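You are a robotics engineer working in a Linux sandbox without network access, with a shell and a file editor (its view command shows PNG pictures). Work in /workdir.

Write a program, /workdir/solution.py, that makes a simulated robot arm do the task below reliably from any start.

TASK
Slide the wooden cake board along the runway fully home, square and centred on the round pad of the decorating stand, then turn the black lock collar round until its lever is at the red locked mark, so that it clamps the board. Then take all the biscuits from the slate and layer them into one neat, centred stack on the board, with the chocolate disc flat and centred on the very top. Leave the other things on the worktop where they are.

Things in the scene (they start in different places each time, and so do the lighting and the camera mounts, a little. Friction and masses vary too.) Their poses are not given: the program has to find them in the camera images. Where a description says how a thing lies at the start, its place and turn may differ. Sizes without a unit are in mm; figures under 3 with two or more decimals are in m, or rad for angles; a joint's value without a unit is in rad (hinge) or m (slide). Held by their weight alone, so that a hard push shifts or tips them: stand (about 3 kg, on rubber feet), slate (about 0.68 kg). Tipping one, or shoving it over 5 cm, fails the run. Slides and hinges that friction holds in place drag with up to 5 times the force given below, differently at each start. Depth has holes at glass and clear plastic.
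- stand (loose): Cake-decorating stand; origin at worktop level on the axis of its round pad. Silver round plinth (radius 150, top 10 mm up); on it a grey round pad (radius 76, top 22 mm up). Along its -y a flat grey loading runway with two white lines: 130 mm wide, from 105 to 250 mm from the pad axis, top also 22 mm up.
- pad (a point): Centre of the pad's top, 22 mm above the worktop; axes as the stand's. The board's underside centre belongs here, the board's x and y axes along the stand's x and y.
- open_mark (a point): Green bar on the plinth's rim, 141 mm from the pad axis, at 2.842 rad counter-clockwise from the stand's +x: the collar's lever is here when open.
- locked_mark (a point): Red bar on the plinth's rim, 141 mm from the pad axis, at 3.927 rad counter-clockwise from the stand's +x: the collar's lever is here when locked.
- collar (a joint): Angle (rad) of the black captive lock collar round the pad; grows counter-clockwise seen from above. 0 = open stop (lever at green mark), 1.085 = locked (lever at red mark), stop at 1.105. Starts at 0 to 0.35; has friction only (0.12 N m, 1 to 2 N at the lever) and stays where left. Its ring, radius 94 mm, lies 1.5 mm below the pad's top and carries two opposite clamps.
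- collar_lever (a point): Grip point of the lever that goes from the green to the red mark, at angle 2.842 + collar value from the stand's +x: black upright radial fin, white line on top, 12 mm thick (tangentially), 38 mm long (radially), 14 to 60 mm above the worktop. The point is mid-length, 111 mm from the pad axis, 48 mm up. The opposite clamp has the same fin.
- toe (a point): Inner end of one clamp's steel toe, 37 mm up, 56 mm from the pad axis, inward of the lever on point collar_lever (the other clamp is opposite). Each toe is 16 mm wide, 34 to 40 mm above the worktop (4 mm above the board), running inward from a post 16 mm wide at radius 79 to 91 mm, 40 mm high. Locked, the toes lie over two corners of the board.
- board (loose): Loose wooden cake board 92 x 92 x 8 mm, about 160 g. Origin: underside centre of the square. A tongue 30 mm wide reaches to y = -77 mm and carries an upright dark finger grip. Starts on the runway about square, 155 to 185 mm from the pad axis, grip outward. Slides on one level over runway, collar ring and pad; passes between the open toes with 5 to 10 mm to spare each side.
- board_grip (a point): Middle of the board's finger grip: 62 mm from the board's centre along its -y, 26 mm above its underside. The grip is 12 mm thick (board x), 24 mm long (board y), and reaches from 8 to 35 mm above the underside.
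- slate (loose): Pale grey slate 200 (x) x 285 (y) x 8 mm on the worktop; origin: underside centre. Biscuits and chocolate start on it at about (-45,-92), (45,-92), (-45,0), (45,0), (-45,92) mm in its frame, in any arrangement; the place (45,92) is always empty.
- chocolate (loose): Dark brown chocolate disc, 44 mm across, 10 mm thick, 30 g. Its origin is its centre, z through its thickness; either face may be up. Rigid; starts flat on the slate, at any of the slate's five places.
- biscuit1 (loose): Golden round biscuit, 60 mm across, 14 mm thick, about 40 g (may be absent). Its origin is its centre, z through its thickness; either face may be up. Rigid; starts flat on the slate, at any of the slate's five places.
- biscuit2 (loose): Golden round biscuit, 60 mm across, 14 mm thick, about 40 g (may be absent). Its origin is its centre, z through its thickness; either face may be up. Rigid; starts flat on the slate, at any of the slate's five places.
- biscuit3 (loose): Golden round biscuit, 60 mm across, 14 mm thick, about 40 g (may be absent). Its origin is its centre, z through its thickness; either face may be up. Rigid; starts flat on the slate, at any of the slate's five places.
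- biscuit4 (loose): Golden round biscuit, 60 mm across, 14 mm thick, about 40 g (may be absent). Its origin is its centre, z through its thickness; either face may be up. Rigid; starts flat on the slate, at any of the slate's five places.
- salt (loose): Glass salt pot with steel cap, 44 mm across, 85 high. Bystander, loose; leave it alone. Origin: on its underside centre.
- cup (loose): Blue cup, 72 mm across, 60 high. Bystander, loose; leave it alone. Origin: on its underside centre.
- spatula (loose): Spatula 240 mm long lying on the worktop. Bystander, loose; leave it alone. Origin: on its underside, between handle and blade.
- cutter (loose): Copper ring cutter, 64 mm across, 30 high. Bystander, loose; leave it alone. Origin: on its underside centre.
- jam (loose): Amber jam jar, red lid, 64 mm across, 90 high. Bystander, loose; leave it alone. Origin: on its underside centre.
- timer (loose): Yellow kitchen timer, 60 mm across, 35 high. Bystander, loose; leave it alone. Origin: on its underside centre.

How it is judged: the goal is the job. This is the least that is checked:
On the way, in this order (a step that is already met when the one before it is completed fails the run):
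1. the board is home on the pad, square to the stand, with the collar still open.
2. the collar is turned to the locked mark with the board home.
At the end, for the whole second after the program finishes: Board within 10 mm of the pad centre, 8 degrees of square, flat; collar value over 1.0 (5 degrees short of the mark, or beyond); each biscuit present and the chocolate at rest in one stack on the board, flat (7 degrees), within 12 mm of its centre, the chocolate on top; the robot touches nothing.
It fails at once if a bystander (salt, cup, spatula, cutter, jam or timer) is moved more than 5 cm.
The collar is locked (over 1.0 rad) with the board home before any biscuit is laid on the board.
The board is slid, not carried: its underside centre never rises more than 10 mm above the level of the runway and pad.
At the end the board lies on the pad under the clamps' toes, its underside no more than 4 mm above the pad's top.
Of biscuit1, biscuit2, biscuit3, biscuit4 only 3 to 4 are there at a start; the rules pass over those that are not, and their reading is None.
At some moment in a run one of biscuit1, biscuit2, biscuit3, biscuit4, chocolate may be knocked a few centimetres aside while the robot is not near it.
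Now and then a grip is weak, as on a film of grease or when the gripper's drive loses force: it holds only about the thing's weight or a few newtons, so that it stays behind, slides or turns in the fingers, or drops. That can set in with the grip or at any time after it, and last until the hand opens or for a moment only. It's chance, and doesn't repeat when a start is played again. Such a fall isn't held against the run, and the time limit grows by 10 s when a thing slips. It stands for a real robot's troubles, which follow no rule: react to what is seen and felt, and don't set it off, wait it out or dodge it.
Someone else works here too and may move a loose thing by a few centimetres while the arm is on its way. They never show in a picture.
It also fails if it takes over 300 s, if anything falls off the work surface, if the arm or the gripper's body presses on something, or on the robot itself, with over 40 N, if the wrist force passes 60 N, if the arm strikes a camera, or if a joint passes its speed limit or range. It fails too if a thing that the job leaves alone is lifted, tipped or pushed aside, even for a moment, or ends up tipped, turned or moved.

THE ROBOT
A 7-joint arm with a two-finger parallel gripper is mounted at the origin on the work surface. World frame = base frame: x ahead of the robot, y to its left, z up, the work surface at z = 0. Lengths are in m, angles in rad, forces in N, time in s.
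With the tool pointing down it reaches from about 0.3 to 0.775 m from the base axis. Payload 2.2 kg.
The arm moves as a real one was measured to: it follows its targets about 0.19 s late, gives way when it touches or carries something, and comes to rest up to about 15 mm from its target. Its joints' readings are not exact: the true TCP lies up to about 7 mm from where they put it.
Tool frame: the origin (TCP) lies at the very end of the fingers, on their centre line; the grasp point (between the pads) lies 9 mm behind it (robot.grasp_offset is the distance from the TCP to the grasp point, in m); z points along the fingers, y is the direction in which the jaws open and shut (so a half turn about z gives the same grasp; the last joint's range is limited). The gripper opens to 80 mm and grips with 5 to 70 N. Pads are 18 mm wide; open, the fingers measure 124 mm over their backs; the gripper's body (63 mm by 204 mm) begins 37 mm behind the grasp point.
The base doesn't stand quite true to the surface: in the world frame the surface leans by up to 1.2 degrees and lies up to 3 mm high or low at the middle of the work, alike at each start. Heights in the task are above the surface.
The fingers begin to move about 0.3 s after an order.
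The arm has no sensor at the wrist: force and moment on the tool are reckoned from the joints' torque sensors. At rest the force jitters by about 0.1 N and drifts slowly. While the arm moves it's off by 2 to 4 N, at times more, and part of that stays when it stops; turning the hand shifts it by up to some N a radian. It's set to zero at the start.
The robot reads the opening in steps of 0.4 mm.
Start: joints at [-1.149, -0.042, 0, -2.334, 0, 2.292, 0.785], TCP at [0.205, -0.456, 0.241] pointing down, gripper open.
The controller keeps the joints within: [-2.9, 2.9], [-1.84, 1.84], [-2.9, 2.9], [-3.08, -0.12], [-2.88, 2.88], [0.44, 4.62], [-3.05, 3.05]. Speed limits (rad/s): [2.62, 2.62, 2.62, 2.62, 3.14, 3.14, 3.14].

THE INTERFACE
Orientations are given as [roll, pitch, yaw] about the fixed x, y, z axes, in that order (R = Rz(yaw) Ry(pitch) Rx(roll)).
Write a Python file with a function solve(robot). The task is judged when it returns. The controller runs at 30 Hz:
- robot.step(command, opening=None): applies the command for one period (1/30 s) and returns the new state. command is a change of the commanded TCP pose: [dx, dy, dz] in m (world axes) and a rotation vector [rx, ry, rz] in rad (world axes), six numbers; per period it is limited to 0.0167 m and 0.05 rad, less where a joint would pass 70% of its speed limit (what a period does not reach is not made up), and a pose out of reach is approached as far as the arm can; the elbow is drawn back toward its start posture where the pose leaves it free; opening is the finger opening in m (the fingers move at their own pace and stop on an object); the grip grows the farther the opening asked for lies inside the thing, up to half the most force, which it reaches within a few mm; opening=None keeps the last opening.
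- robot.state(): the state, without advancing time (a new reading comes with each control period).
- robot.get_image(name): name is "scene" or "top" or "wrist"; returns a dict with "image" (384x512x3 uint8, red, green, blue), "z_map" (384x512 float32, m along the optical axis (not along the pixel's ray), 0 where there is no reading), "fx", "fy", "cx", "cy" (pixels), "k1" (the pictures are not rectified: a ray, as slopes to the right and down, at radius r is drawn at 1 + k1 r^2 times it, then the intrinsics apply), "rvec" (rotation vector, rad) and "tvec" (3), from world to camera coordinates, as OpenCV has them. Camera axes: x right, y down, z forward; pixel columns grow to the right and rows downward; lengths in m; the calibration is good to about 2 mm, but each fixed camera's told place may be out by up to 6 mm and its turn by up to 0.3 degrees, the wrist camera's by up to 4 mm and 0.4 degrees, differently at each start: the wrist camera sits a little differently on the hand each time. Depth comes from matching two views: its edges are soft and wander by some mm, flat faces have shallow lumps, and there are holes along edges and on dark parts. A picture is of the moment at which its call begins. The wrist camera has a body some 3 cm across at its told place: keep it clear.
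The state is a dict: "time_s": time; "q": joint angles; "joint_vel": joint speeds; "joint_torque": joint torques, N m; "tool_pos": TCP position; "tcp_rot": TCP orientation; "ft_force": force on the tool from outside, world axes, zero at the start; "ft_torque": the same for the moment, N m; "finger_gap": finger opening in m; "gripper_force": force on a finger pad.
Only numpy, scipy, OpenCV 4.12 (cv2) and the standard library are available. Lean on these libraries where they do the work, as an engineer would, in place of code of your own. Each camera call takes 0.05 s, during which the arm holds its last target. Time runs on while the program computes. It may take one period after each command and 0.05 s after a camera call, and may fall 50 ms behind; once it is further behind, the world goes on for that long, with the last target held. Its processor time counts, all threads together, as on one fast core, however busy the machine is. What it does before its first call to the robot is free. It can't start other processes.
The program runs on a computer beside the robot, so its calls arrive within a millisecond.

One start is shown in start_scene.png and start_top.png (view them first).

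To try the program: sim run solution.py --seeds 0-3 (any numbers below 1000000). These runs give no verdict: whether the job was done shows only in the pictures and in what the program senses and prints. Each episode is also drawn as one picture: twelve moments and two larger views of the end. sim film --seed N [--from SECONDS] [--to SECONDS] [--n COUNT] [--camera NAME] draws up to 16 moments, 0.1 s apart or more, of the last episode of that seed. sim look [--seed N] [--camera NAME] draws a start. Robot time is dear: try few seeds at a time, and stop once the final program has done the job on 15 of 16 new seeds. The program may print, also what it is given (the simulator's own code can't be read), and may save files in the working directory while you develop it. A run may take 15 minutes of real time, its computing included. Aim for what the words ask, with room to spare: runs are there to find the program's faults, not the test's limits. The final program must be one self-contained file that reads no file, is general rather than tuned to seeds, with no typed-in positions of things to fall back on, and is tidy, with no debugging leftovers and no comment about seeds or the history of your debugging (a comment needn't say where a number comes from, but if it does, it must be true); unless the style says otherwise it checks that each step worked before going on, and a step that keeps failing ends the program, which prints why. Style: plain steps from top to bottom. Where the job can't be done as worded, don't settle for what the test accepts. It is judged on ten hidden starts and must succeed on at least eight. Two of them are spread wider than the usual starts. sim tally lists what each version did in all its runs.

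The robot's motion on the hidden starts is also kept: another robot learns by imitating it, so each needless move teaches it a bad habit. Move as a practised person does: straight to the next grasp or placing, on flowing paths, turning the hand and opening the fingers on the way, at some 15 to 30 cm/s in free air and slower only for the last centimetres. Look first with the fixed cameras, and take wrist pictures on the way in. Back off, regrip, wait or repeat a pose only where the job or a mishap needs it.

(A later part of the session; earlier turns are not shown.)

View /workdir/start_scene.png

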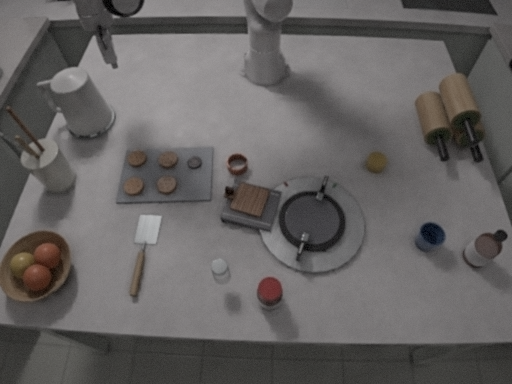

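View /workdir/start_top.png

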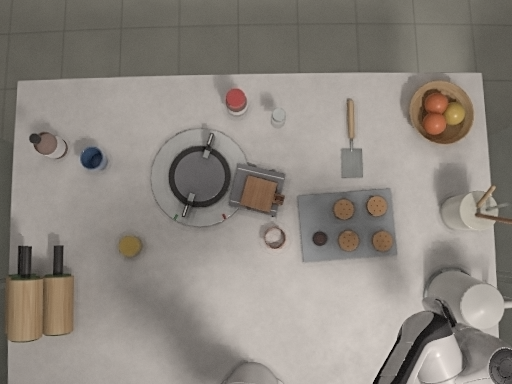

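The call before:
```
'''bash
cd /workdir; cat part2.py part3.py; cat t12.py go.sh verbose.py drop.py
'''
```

```text


# ---------------------------------------------------------------- motion

def timed(path, speed, slow_end):
    """Times for a path's poses within the limits on speed, turning and acceleration."""
    steps = np.diff(path, axis=0)
    lengths = np.maximum(norm(steps[:, :3], axis=1), 1e-6)
    bends = np.r_[norm(np.diff(steps[:, :3] / lengths[:, None], axis=0), axis=1), 0] / lengths
    remaining = np.cumsum(lengths[::-1])[::-1]
    limit = np.min([np.full(len(steps), speed),
                    TURN_RATE * lengths / (norm(steps[:, 3:], axis=1) + 1e-9),
                    np.sqrt(0.9 * ACCELERATION / (bends + 1e-9)),
                    0.06 + 6 * np.cumsum(lengths),
                    slow_end + 3.2 * remaining], axis=0)
    speeds = np.r_[0, limit[:-1], 0]
    for k in range(1, len(path)):
        speeds[k] = min(speeds[k], np.sqrt(speeds[k - 1] ** 2 + 2 * ACCELERATION * lengths[k - 1]))
    for k in range(len(path) - 2, -1, -1):
        speeds[k] = min(speeds[k], np.sqrt(speeds[k + 1] ** 2 + 2 * ACCELERATION * lengths[k]))
    return np.r_[0, np.cumsum(2 * lengths / (speeds[:-1] + speeds[1:]))]


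def bezier(a, b, c):
    u = np.linspace(0, 1, 40)[1:, None]
    return (1 - u) ** 2 * a + 2 * u * (1 - u) * b + u ** 2 * c


def arch(start, goal, height):
    """A path up from `start`, over at `height` and down to `goal`, with the hand turning on the way."""
    leave = start[:3] + STRAIGHT * UP
    enter = goal[:3] - STRAIGHT * attitude(goal).apply(UP)
    corner = np.r_[enter[:2], max(height, enter[2] + 0.01)]
    if leave[2] < corner[2] - 0.005:
        first = np.r_[leave[:2], corner[2]]
        middle = (first + corner) / 2
        lead, over = np.linspace(start[:3], leave, 8), [bezier(leave, first, middle), bezier(middle, corner, enter)]
    else:
        corner[2] = max(corner[2], (corner[2] + start[2]) / 2)
        lead, over = start[None, :3], [bezier(start[:3], corner, enter)]
    over = np.vstack(over)
    along = np.cumsum(norm(np.diff(np.vstack([lead[-1], over]), axis=0), axis=1))
    tail = np.linspace(enter, goal[:3], 13)[1:]
    turn = np.r_[np.zeros(len(lead)), ease(along / along[-1] / 0.9), np.ones(len(tail))]
    return np.c_[np.vstack([lead, over, tail]), start[3:] + turn[:, None] * (goal[3:] - start[3:])]


class Arm:
    """Streams paths to the robot, with an outer loop against the arm's friction and softness."""

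    LAGS = (0.06, 0.2, 0.34)  # the arm should be at the mean of the poses wanted this long ago
    GAIN, MOST, INTEGRAL, DAMPING = np.repeat([[0.9, 0.6], [0.005, 0.025], [3.0, 0.5], [0.07, 0.06]], 3, axis=1)
    LEAK, CREEP = 0.8, 0.15  # per second: the trim fades, but a lasting one is taken over for good

    def __init__(self, robot, worktop):
        self.robot, self.worktop = robot, worktop
        self.wanted = np.r_[0, 0, 0, robot.state()["tcp_rot"][2], 0, 0]
        self.wanted = self.sent = self.hand
        self.history = deque([(self.time, self.wanted)], maxlen=20)
        self.error, self.trim = np.zeros((2, 6))
        self.opening = WIDE_OPEN
        self.width = None  # of the thing in the fingers

    @property
    def time(self):
        return self.robot.state()["time_s"]

    @property
    def gap(self):
        return self.robot.state()["finger_gap"]

    @property
    def force(self):
        return self.robot.state()["ft_force"]

    @property
    def hand(self):
        state = self.robot.state()
        x, y, z = state["tool_pos"]
        tool = Rotation.from_euler("xyz", state["tcp_rot"])
        tilt = tilt_to(tool.apply(-UP))
        yaw = (Rotation.from_rotvec([*-tilt, 0]) * tool).as_euler("xyz")[2]
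        return np.r_[x, y, z - self.worktop @ [x, y, 1], self.wanted[3] + wrap(yaw - self.wanted[3]), tilt]

    def step(self, wanted):
        times, poses = map(np.array, zip(*self.history))
        due = [np.interp(self.time - np.array(self.LAGS), times, column).mean() for column in poses.T]
        error = due - self.hand
        elapsed = np.clip(self.time - times[-1], PERIOD, 0.1)
        self.trim += elapsed * (self.INTEGRAL * error - self.LEAK * self.trim)
        self.trim = np.clip(self.trim, -4 * self.MOST, 4 * self.MOST)
        self.sent = self.sent - elapsed * self.CREEP * self.trim * [1, 1, 1, 0, 0, 0]
        lean = self.MOST * np.tanh(self.GAIN * error / self.MOST) + self.DAMPING * (error - self.error) / elapsed
        change = wanted + self.trim + lean - self.sent
        change /= max(1, norm(change[:3]) / 0.016, norm(change[3:]) / 0.048)
        turn = (attitude(self.sent + change) * attitude(self.sent).inv()).as_rotvec()
        self.wanted, self.sent, self.error = wanted, self.sent + change, error
        self.history.append((self.time, wanted))
        self.robot.step([change[0], change[1], change[2] + self.worktop[:2] @ change[:2], *turn], self.opening)
        if self.width and self.gap < self.width - 0.004:
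            self.width = None
            raise Mishap("it slipped out of the fingers")

    def hold(self, until, timeout):
        """Stay at the wanted pose until a condition holds; False if it does not in time."""
        deadline = self.time + timeout
        while not until():
            if self.time > deadline:
                return False
            self.step(self.wanted)
        return True

    def settle(self, within):
        self.hold(lambda: norm((self.wanted - self.hand)[:3]) < within, 0.6)
        if norm((self.wanted - self.hand)[:3]) > max(within, 0.007):
            raise Mishap("the hand is stopped short")

    def follow(self, path, speed=SPEED, slow_end=0.025, opening=None, look=None, look_for=1.0, gate=0.0,
               max_force=np.inf):
        """Run along a path, setting the fingers to `opening` once under way.

        For the last `look_for` seconds `look` is called a few times a second and may give a better end pose.
        The last `gate` metres are entered only when it has done so and the hand has come into line.
        """
        times = timed(path, speed, slow_end)
        gate_time = times[norm(path[:, :3] - path[-1, :3], axis=1) > gate][-1] - 0.12 if gate else np.inf
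        progress, rate, waited, confirmed = 0.0, 1.0, 0.0, False
        then, looked, force = self.time - PERIOD, -np.inf, self.force
        aim, easing, shift = np.zeros((3, 6))
        while progress < times[-1] or norm((aim - shift) * [1, 1, 1, 0.05, 0.05, 0.05]) > 0.0005:
            elapsed, then = min(self.time - then, 0.12), self.time
            blend = 1 - np.exp(-elapsed / 0.08)
            easing += np.clip(blend * (aim - easing), *np.outer([-1, 1], [0.15] * 3 + [0.9] * 3) * elapsed)
            shift += blend * (easing - shift)
            in_line = (confirmed and norm((aim - shift)[:2]) < 0.006 and norm((aim - shift)[3:]) < 0.08
                       and self.gap > (opening or 0) - 0.006)
            wait = not in_line and gate_time < progress < times[-1]
            rate += blend * ((not wait) - rate)
            waited += elapsed * wait
            progress += rate * elapsed
            if waited > (3.0 if confirmed else 0.8):
                raise Mishap("it does not keep still" if confirmed else "it is not in sight")
            if opening and progress > 0.25:
                self.opening = opening

            looking = (look and times[-1] - progress < look_for and self.time - looked > LOOK_EVERY - PERIOD
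                       and norm((path[-1] + aim - self.hand)[:3]) > gate + 0.006)
            ahead = progress + (rate * LOOK_TAKES / 2 if looking else 0)  # the target stands still during a picture
            wanted = shift + [np.interp(ahead, times, column) for column in path.T]
            pressing = self.force[2] > 12 and wanted[2] < self.wanted[2] and self.error[2] < -0.004
            if pressing or norm(self.force - force) > max_force:
                raise Mishap("something is in the way")
            self.step(wanted)
            if looking:
                looked, goal = self.time, look()
                if goal is not None:
                    aim, confirmed = goal - path[-1], True

    def travel(self, goal, opening=None, look=None, height=CRUISE_HEIGHT):
        self.follow(arch(self.wanted, goal, height), opening=opening, look=look, gate=STRAIGHT if look else 0.0)

    def shift_to(self, goal, speed=SPEED, slow_end=0.1):
        self.follow(np.linspace(self.wanted, goal, 20), speed, slow_end)

    def grip(self, width):
        """Close on something `width` wide and check that it is there."""
        self.settle(0.004)
        self.opening = width - 0.008
        self.hold(lambda: self.robot.state()["gripper_force"] > 8 or self.gap < width - 0.004, 1.5)
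        if abs(self.gap - width) > 0.004:
            raise Mishap(f"the fingers closed to {self.gap * 1000:.0f} mm, not {width * 1000:.0f} mm")
        self.width = width

    def release(self):
        self.width, gap = None, self.gap
        self.opening = min(gap + 0.021, WIDE_OPEN)
        self.hold(lambda: self.gap > min(gap + 0.004, WIDE_OPEN - 0.002), 1.5)


# ---------------------------------------------------------------- what is known of the scene

class Cell:
    """The arm, the cameras and the latest estimate of everything that the job handles."""

    def __init__(self, robot):
        self.robot = robot
        shots = {name: robot.get_image(name) for name in ("top", "scene")}
        self.worktops = {name: fit_worktop(View(shot, np.zeros(3))) for name, shot in shots.items()}
        views = [View(shot, self.worktops[name]) for name, shot in shots.items()]
        self.arm = Arm(robot, self.worktops["top"])
        self.mount = np.zeros(3)
        self.mount = wrist_mount_error(*self.wrist(), self.arm.gap)
        self.find_stand_and_board(views)

        points = np.vstack([view.solid_points(2).reshape(-1, 3) for view in views])
        self.clutter = points[(points[:, 2] > 0.1) & (points[:, 2] < self.arm.hand[2] - 0.015)]
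        self.low_things = low_things(views[0])
        self.loose = discs_from_afar(views[0], self.board)
        self.biscuits = max(3, self.loose_count(BISCUIT))
        self.stacked, self.topped = 0, False
        self.free_places = []  # points on the slate that a disc has left

    def fixed(self, name):
        return View(self.robot.get_image(name), self.worktops[name])

    def wrist(self):
        """A wrist picture and the hand's pose when it was taken."""
        hand = self.arm.hand
        return View(self.robot.get_image("wrist"), self.arm.worktop, -attitude(hand).apply(self.mount)), hand

    def find_stand_and_board(self, views):
        for view in views:
            stand = find_stand(view)
            board = None if stand is None else find_board(view, stand)
            if board is not None:
                self.stand, self.board, self.collar = stand, board, collar_angle(view, stand) or 0.0
                return
        raise GiveUp("the fixed cameras do not show the stand and its board")

    def discs_seen_by(self, camera):
        view = self.fixed(camera)
        if camera == "top":
            self.low_things = low_things(view)
        return discs_from_afar(view, self.board)

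    def track(self, view):
        """Update stand and board from a wrist picture; say which of them it shows."""
        stand = locate(view, STAND, self.stand)
        if stand is not None:
            if apart(self.board, self.stand) < 0.03:
                self.board = compose(stand, relative(self.stand, self.board))
            self.stand = stand
        board = locate(view, BOARD, self.board)
        if board is not None:
            self.board = board
        return stand is not None, board is not None

    def board_home(self, slack=1.0):
        offset = relative(self.stand, self.board)
        return norm(offset[:2]) < 0.002 * slack and abs(wrap(offset[3])) < 0.025 * slack

    def loose_count(self, kind):
        return sum(disc.kind is kind for disc in self.loose)

    def all_accounted_for(self):
        return self.stacked + self.loose_count(BISCUIT) >= self.biscuits and (self.topped or self.loose_count(CHOCOLATE))

    def note_loose(self, seen):
        """Take `seen` for the loose discs; remembered ones fill in for any that are hidden."""
        remembered, self.loose = self.loose, []
        for disc in seen:
            if disc.kind is BISCUIT or not (self.topped or self.loose_count(CHOCOLATE)):
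                add_new(self.loose, [disc])
        for disc in remembered:
            if self.loose_count(disc.kind) < (self.biscuits - self.stacked if disc.kind is BISCUIT else not self.topped):
                add_new(self.loose, [disc])

    def stand_clear(self):
        """Draw the hand up and back towards the base, out of the fixed cameras' way."""
        start = self.arm.wanted
        goal = np.r_[0.3 * start[:2] / norm(start[:2]), 0.3, np.arctan2(start[1], start[0]) + 0.8, 0, 0]
        self.arm.follow(np.vstack([start, bezier(start, np.r_[start[:2], goal[2], start[3:]], goal)]), slow_end=0.2)


# ---------------------------------------------------------------- the board and the collar

def slide_board_home(cell):
    arm = cell.arm
    # Grip deep, or near the grip's top if the gripper's body has to pass over a tall bystander.
    x, y, z = turned(cell.low_things - cell.stand[:3], -cell.stand[3]).T
    height = 0.027 if ((np.abs(x) < 0.135) & (np.abs(y + 0.15) < 0.16) & (z > 0.072)).any() else 0.018

    # Count the board's yaw so that the last joint can turn it square, even if it lies back to front.
    bearing = np.arctan2(cell.board[1], cell.board[0])
    cell.board[3] = bearing - 1.1 + wrap(cell.board[3] - bearing + 1.1)

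    def grip_pose():
        pose = upright(compose(cell.board, np.array([0, -GRIP_OFFSET, height, np.pi / 2])))
        pose[3] = max(pose[3], np.arctan2(pose[1], pose[0]) + YAW_RANGE[0])
        return pose

    def look_at_board():
        _, board_seen = cell.track(cell.wrist()[0])
        return grip_pose() if board_seen else None

    arm.travel(grip_pose(), FIN_OPEN, look_at_board)
    arm.grip(FIN_THICKNESS)

    # The closing jaws have squared the board up with the hand.
    hand = arm.hand
    held = np.array([0, relative(cell.board, hand)[1], arm.wanted[2] - cell.board[2], np.pi / 2])
    start = relative(cell.stand, compose(hand, relative(held, np.zeros(4))))
    level = arm.wanted[2] - 0.0015  # a light press keeps the board down on the runway

    def hand_for(board):
        pose = upright(compose(compose(cell.stand, board), held))
        pose[2] = level
        return pose

    def look_at_held_board():
        view, hand = cell.wrist()
        cell.board = compose(hand, relative(held, np.zeros(4)))
        _, board_seen = cell.track(view)
        if not board_seen:
            return None
        held[:] = relative(cell.board, hand)
        if abs(held[3] - np.pi / 2) > 0.15:
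            raise Mishap("the board turned in the fingers")
        return hand_for(np.zeros(4))

    # Come onto the centre line and square before the front edge reaches the toes; a big turn leads the slide.
< truncated lines 312-313 >
...(u / (1 + 0.08 / start[1] if start[1] < -0.11 else 1) ** (1 / lead))
    boards = np.c_[start[0] * left, start[1] * (1 - u ** lead), 0 * u, start[3] * left]
    path = np.array([hand_for(board) for board in boards])
    path += (arm.wanted - path[0]) * left[:, None]
    arm.follow(path, speed=0.11, slow_end=0.015, look=look_at_held_board, look_for=1.6, max_force=14 + 5 * abs(start[3]))

    for _ in range(3):
        arm.settle(0.0012)
        if look_at_held_board() is not None and cell.board_home():
            return arm.release()
        arm.shift_to(hand_for(np.zeros(4)), speed=0.05)
    raise Mishap("the board does not come home")


def lock_collar(cell):
    arm = cell.arm

    def lever_pose(value):
        angle = OPEN_MARK + value
        return upright(compose(cell.stand, np.r_[LEVER_RADIUS * radial(angle) + UP * 0.043, angle - np.pi]))

    def look_at_collar():
        view = cell.wrist()[0]
        stand_seen, board_seen = cell.track(view)
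        if stand_seen and board_seen and not cell.board_home(slack=2.5):
            raise Mishap("the board is no longer home")
        value = collar_angle(view, cell.stand) if stand_seen else None
        if value is None:
            return None
        cell.collar = value
        return lever_pose(value)

    arm.travel(lever_pose(cell.collar), FIN_OPEN, look_at_collar, height=0.115)
    arm.grip(FIN_THICKNESS)
    start, end = cell.collar, LOCKED
    for _ in range(4):
        path = np.array([lever_pose(value) for value in np.linspace(start, end, 40)])
        path += (arm.wanted - path[0]) * np.linspace(1, 0, 40)[:, None]
        arm.follow(path, speed=0.08, slow_end=0.02, max_force=24)
        arm.hold(lambda: apart(arm.hand, arm.wanted) < 0.0012, 0.5)
        if look_at_collar() is None:
            raise Mishap("the lever is not in sight")
        if cell.collar > LOCKED - 0.022:
            return arm.release()
        start, end = end, end + min(LOCKED - cell.collar, 0.1)  # the arm gives way to the collar's drag
    raise Mishap("the lever does not reach the red mark")


def clamp_board(cell):
    """Bring the board home and lock the collar, as far as that is not so already."""
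    for _ in range(TRIES):
        try:
            if not cell.board_home(slack=2.5):
                slide_board_home(cell)
            if cell.collar < LOCKED - 0.05:
                lock_collar(cell)
            return
        except Mishap as mishap:
            print(f"{cell.arm.time:.1f} s: clamping the board: {mishap}")
            reason = mishap
        cell.arm.release()
        cell.arm.shift_to(upright(np.r_[cell.arm.wanted[:2], CRUISE_HEIGHT, cell.arm.wanted[3]]))
        view = cell.wrist()[0]
        if all(cell.track(view)):
            cell.collar = collar_angle(view, cell.stand) or min(cell.collar, LOCKED - 0.1)
        else:
            cell.stand_clear()
            cell.find_stand_and_board(map(cell.fixed, ("top", "scene")))
    raise GiveUp(f"the board could not be clamped: {reason}")


# ---------------------------------------------------------------- the stack

def next_disc(cell):
    """What lies amiss on the board comes first, from the top down; then biscuits; the chocolate last."""
    amiss = [disc for disc in cell.loose if apart(disc.centre, cell.board) < ON_BOARD]
    if amiss:
        return max(amiss, key=lambda disc: disc.centre[2])
    if not cell.all_accounted_for():
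        raise Mishap("a disc is missing")
    return min(cell.loose, key=lambda disc: (disc.kind is CHOCOLATE, apart(disc.centre, cell.board)))


def cruise_height(cell):
    return max(CRUISE_HEIGHT, cell.board[2] + BOARD_THICKNESS + cell.stacked * BISCUIT.thickness + 0.065)


def laying_yaw(cell):
    """The yaw nearest the hand's at which the fingers miss the toes and the board's grip."""
    return cell.stand[3] + np.clip(cell.arm.wanted[3] - cell.stand[3], 0.7, 1.75)


def planned_grasp(cell, disc):
    rims = [other.centre + SPOKES * other.kind.radius for other in cell.loose]
    return grasp_pose(disc, np.vstack([cell.low_things, *rims]), cell.clutter, laying_yaw(cell))


def pick(cell, disc):
    """Grip a disc; give the angle at which it then sits in the fingers."""
    arm = cell.arm
    cell.loose = [other for other in cell.loose if other is not disc]
    goal = planned_grasp(cell, disc)
    on_stack = apart(disc.centre, cell.board) < 0.035

    def look_at_disc():
        nonlocal disc, goal
        view, hand = cell.wrist()
        for seen in discs_close_up(view, cell.board, disc.centre, 0.06):
            if seen.kind is disc.kind and (on_stack or not cell.stacked or apart(seen.centre, cell.board) > 0.01):
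                disc = seen
                goal = grasp_pose(disc, without_fingers(view, hand, arm.gap), cell.clutter, goal[3], keep=0.005)
                return goal
        return None

    over_it = apart(arm.wanted, goal) < 0.05 and apart(goal, cell.stand) > 0.15
    arm.travel(goal, opening_for(disc.kind), look_at_disc if slope(disc.normal) < MOST_TILT else None,
               goal[2] + 0.07 if over_it else cruise_height(cell))
    if disc.kind is CHOCOLATE and apart(goal, cell.board) > ON_BOARD:
        if any(seen.kind is BISCUIT for seen in cell.discs_seen_by("top")):
            raise Mishap("a biscuit has come off the stack")
    arm.grip(2 * disc.kind.radius)
    if len(cell.free_places) <= cell.stacked and apart(goal, cell.stand) > 0.3:
        cell.free_places.append(goal[:3] - UP * TIP_GAP)
    return max(slope(disc.normal) - MOST_TILT, 0.0)


def lay(cell, kind):
    """Set the held disc on the board's centre, on top of what is stacked there."""
    arm = cell.arm
    yaw = laying_yaw(cell)
    held, droop, checked = np.array([0, 0, kind.thickness - TIP_GAP]), 0.0, False

    def place_pose():
        level = BOARD_THICKNESS + cell.stacked * BISCUIT.thickness
        return np.r_[cell.board[:3] + UP * (level + kind.thickness + droop) - turned(held, yaw), yaw, 0, 0]

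    def look_at_stack():
        nonlocal held, droop, checked
        view, hand = cell.wrist()
        stand_seen, board_seen = cell.track(view)
        if stand_seen and board_seen and apart(hand, cell.board) < 0.07 and not cell.board_home(slack=2.5):
            raise Mishap("the board is no longer home")
        to_tool = attitude(hand).inv()
        in_hand = fit_disc(view, kind, hand[:3] + attitude(hand).apply((held + [0.005, 0, 0]) * FLIP))
        if in_hand:
            held = to_tool.apply(in_hand.centre - hand[:3]) * FLIP
            droop = kind.radius * max(norm(to_tool.apply(in_hand.normal)[:2]) - 0.04, 0)
        stack = board_seen and read_stack(view, cell.board, discs_close_up(view, cell.board, cell.board, 0.035), hand[2] - 0.005)
        if stack:
            if not stack.centred(within=0.008) or stack.spill or (stack.top and stack.top.kind is CHOCOLATE):
                raise Mishap("the stack has been upset")
            cell.stacked, checked = stack.layers, True
        if kind is CHOCOLATE and (cell.stacked < cell.biscuits or cell.loose_count(BISCUIT)):
            raise Mishap("a biscuit is still to come")
        return place_pose() if checked else None

    arm.travel(place_pose(), look=look_at_stack, height=cruise_height(cell))
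    arm.settle(0.002)
    arm.release()
    view, hand = cell.wrist()
    stack = read_stack(view, cell.board, discs_close_up(view, cell.board, cell.board, 0.035), np.inf)
    if not (stack and stack.centred() and stack.layers == cell.stacked + 1):
        raise Mishap(f"the {kind.name} does not lie as it should")
    cell.stacked, cell.topped = cell.stacked + (kind is BISCUIT), kind is CHOCOLATE


def put_aside(cell, askew=0.0):
    """Set the held disc down on the empty runway or the slate; one held askew falls flat there."""
    arm = cell.arm
    kind = BISCUIT if arm.width > 2 * CHOCOLATE.radius else CHOCOLATE
    others = cell.discs_seen_by("top") + cell.loose
    places = [cell.stand[:3] + turned([0, -0.195, PAD_TOP], cell.stand[3]), *cell.free_places]
    place = max(places, key=lambda point: min([0.08] + [apart(point, other.centre) for other in others]))
    disc = Disc(kind, place + UP * kind.thickness, UP)
    goal = planned_grasp(cell, disc)
    goal[2] += kind.radius * np.sin(askew)
    arm.travel(goal, height=cruise_height(cell))
    arm.settle(0.003)
    arm.release()
    cell.loose.append(disc)


def inspect_stack(cell):
    """Rise over the board and count what is well stacked; give the discs nearby that are not."""
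    arm = cell.arm
    goal = np.r_[cell.board[:2], cruise_height(cell) + 0.02, laying_yaw(cell), 0, 0]
    if apart(arm.wanted, goal) < 0.03:
        arm.shift_to(upright(np.r_[arm.wanted[:2], goal[2], arm.wanted[3]]))
    else:
        arm.travel(goal, WIDE_OPEN)
    arm.settle(0.02)
    view, hand = cell.wrist()
    cell.track(view)
    discs = discs_close_up(view, cell.board, cell.board, 0.2)
    discs += leaning_discs(view, cell.board, discs, hand[2] - 0.005)
    stack = read_stack(view, cell.board, discs, hand[2] - 0.005)
    cell.loose = [disc for disc in cell.loose if apart(disc.centre, cell.board) > 0.1]
    if stack is None:
        if all(apart(disc.centre, cell.board) > ON_BOARD for disc in discs):
            raise Mishap("what lies on the board cannot be made out")
        return discs
    strays = [disc for disc in discs if disc is not stack.top]
    cell.stacked, cell.topped = stack.layers, False
    if stack.top:
        hidden_fault = stack.spill and all(apart(disc.centre, cell.board) > ON_BOARD for disc in strays)
        too_early = stack.top.kind is CHOCOLATE and stack.layers <= cell.biscuits
        if not stack.centred() or hidden_fault or too_early:
            cell.stacked -= 1
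            strays.append(stack.top)
        elif stack.top.kind is CHOCOLATE:
            cell.stacked, cell.topped = stack.layers - 1, True
    return strays


def take_stock(cell):
    """After a mishap, find every disc again: from here if possible, else from further back."""
    arm = cell.arm
    at_stand = apart(arm.hand, cell.board) < 0.13
    if arm.width:
        put_aside(cell)
    arm.opening = max(arm.opening, min(arm.gap + 0.024, WIDE_OPEN))

    seen = []

    def from_here():
        if arm.wanted[2] < 0.09:
            arm.shift_to(np.r_[arm.wanted[:2], 0.09, arm.wanted[3:]])
        arm.hold(lambda: norm((arm.wanted - arm.hand)[:3]) < 0.01, 0.4)
        view, hand = cell.wrist()
        discs = discs_close_up(view, cell.board, hand, 0.2)
        discs += leaning_discs(view, cell.board, discs, hand[2] - 0.005)
        return [disc for disc in discs if apart(disc.centre, cell.board) > ON_BOARD]

    def from_clear():
        cell.stand_clear()
        return []

    def from_above_stand():
        return inspect_stack(cell)

    for look in ([] if at_stand else [from_here]) + [from_above_stand, from_clear]:
        seen = look() + seen
        for name in ("top", "scene"):
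            seen += cell.discs_seen_by(name)
            cell.note_loose(seen)
            if cell.all_accounted_for() or any(apart(disc.centre, cell.board) < ON_BOARD for disc in cell.loose):
                return


def build_stack(cell):
    reason = None
    for _ in range(2 * TRIES):
        try:
            if reason:
                take_stock(cell)
                clamp_board(cell)
            else:
                cell.note_loose(cell.discs_seen_by("top"))
            while cell.loose or not cell.topped:
                disc = next_disc(cell)
                askew = pick(cell, disc)
                if askew > 0.2:
                    put_aside(cell, askew)
                    continue
                lay(cell, disc.kind)
                cell.note_loose(inspect_stack(cell) if cell.topped else cell.discs_seen_by("top"))
            return
        except Mishap as mishap:
            print(f"{cell.arm.time:.1f} s: stacking: {mishap}")
            reason = mishap
    raise GiveUp(f"the stack could not be built: {reason}")


def solve(robot):
    try:
        cell = Cell(robot)
        clamp_board(cell)
        build_stack(cell)
        print(f"Done: board clamped, {cell.stacked} biscuits stacked, chocolate on top.")
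    except GiveUp as reason:
        print(f"Stopped: {reason}.")
from rp import *
import time
for n in('1518295445','1572122492','1548054190','1555013711'):
    r=Rep(n);v,h=r.at(0);s=find_stand(v);b=np.r_[s[:2],.022,s[3]];k=0
    for t,v,h in r.each(14.5,70):
        b2=locate(v,BOARD,b);b=b if b2 is None else b2
        if h[2]<.085:continue
        ds=discs_close_up(v,b,h,.2);t0=time.process_time();L=leaning_discs(v,b,ds,h[2]-.005);k+=1
        if L:print(n,'%.1f'%t,'%.2f'%(time.process_time()-t0),show(L),L[0].normal*100,show(ds))
    print(k)
cat part1.py part2.py part3.py > solution.py; cat solution.py ${2:-/dev/null} dev.py > test.py; sim run test.py --seeds $1
_TMAX=90
np.set_printoptions(precision=1,suppress=True,linewidth=200)
_rs=read_stack
def read_stack(view,board,discs,below):
    r=_rs(view,board,discs,below)
    if below>.13+board[2] and r and r.top: print('  %.1f'%_R.state()['time_s'],'L',r.layers,r.top.kind.name[0],(r.top.centre-board[:3])*1e3,r.centred(),r.spill)
    return r
_cb=clamp_board
def clamp_board(cell):
    _cb(cell);print('  %.1f'%cell.arm.time,'board',relative(cell.stand,cell.board)*1e3,'collar %.3f'%cell.collar)
_TMAX=90
np.set_printoptions(precision=1,suppress=True,linewidth=200)
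_rs=read_stack
def read_stack(view,board,discs,below):
    r=_rs(view,board,discs,below)
    if below>.13+board[2] and r and r.top: print('  %.1f'%_R.state()['time_s'],'L',r.layers,r.top.kind.name[0],(r.top.centre-board[:3])*1e3,r.centred(),r.spill)
    return r
_cb=clamp_board
def clamp_board(cell):
    _cb(cell);print('  %.1f'%cell.arm.time,'board',relative(cell.stand,cell.board)*1e3,'collar %.3f'%cell.collar)
_TMAX=170
_C=None;_ci=Cell.__init__
def _init(self,robot):
    global _C,_plan;_ci(self,robot);_C=self
    k=int(abs(self.stand[0])*1e4)%4
    _plan=[[.25,None,.075,None,.04],[.15,None,.055,None,None,.1],[None,.1,None,.03,None,.065],[.06,None,.125,None,.045,None,.2]][k]
Cell.__init__=_init
_cur=None;_until=-1;_lay=lay
def lay(cell,kind):
    global _cur
    _cur=_plan.pop(0) if _plan else None
    try:_lay(cell,kind)
    finally:_cur=None
def _hook(s,c,op):
    global _cur,_until
    t=s.r.state()['time_s']
    if _C is None:return c,op
    a=_C.arm
    if _cur and a.width and apart(a.wanted,_C.board)<_cur+.02:
        _until=t+.25;_cur=None
    if t<_until:op=.08
    return c,op
def _after(s):
    a=_C.arm;t=a.time
    if a.width and a.width>.02 and a.gap>a.width+.002:
        print('  %.1f DROP at %.0f'%(t,apart(a.hand,_C.board)*1e3));a.width=None;raise Mishap('forced drop')
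_ts=take_stock
def take_stock(cell):
    _ts(cell);print('  %.1f stock'%cell.arm.time,cell.stacked,cell.topped,[(d.kind.name[0],*(turned(d.centre-cell.board[:3],-cell.board[3])*1e3).round().tolist(),round(np.degrees(np.arccos(d.normal[2])).item())) for d in cell.loose])
```

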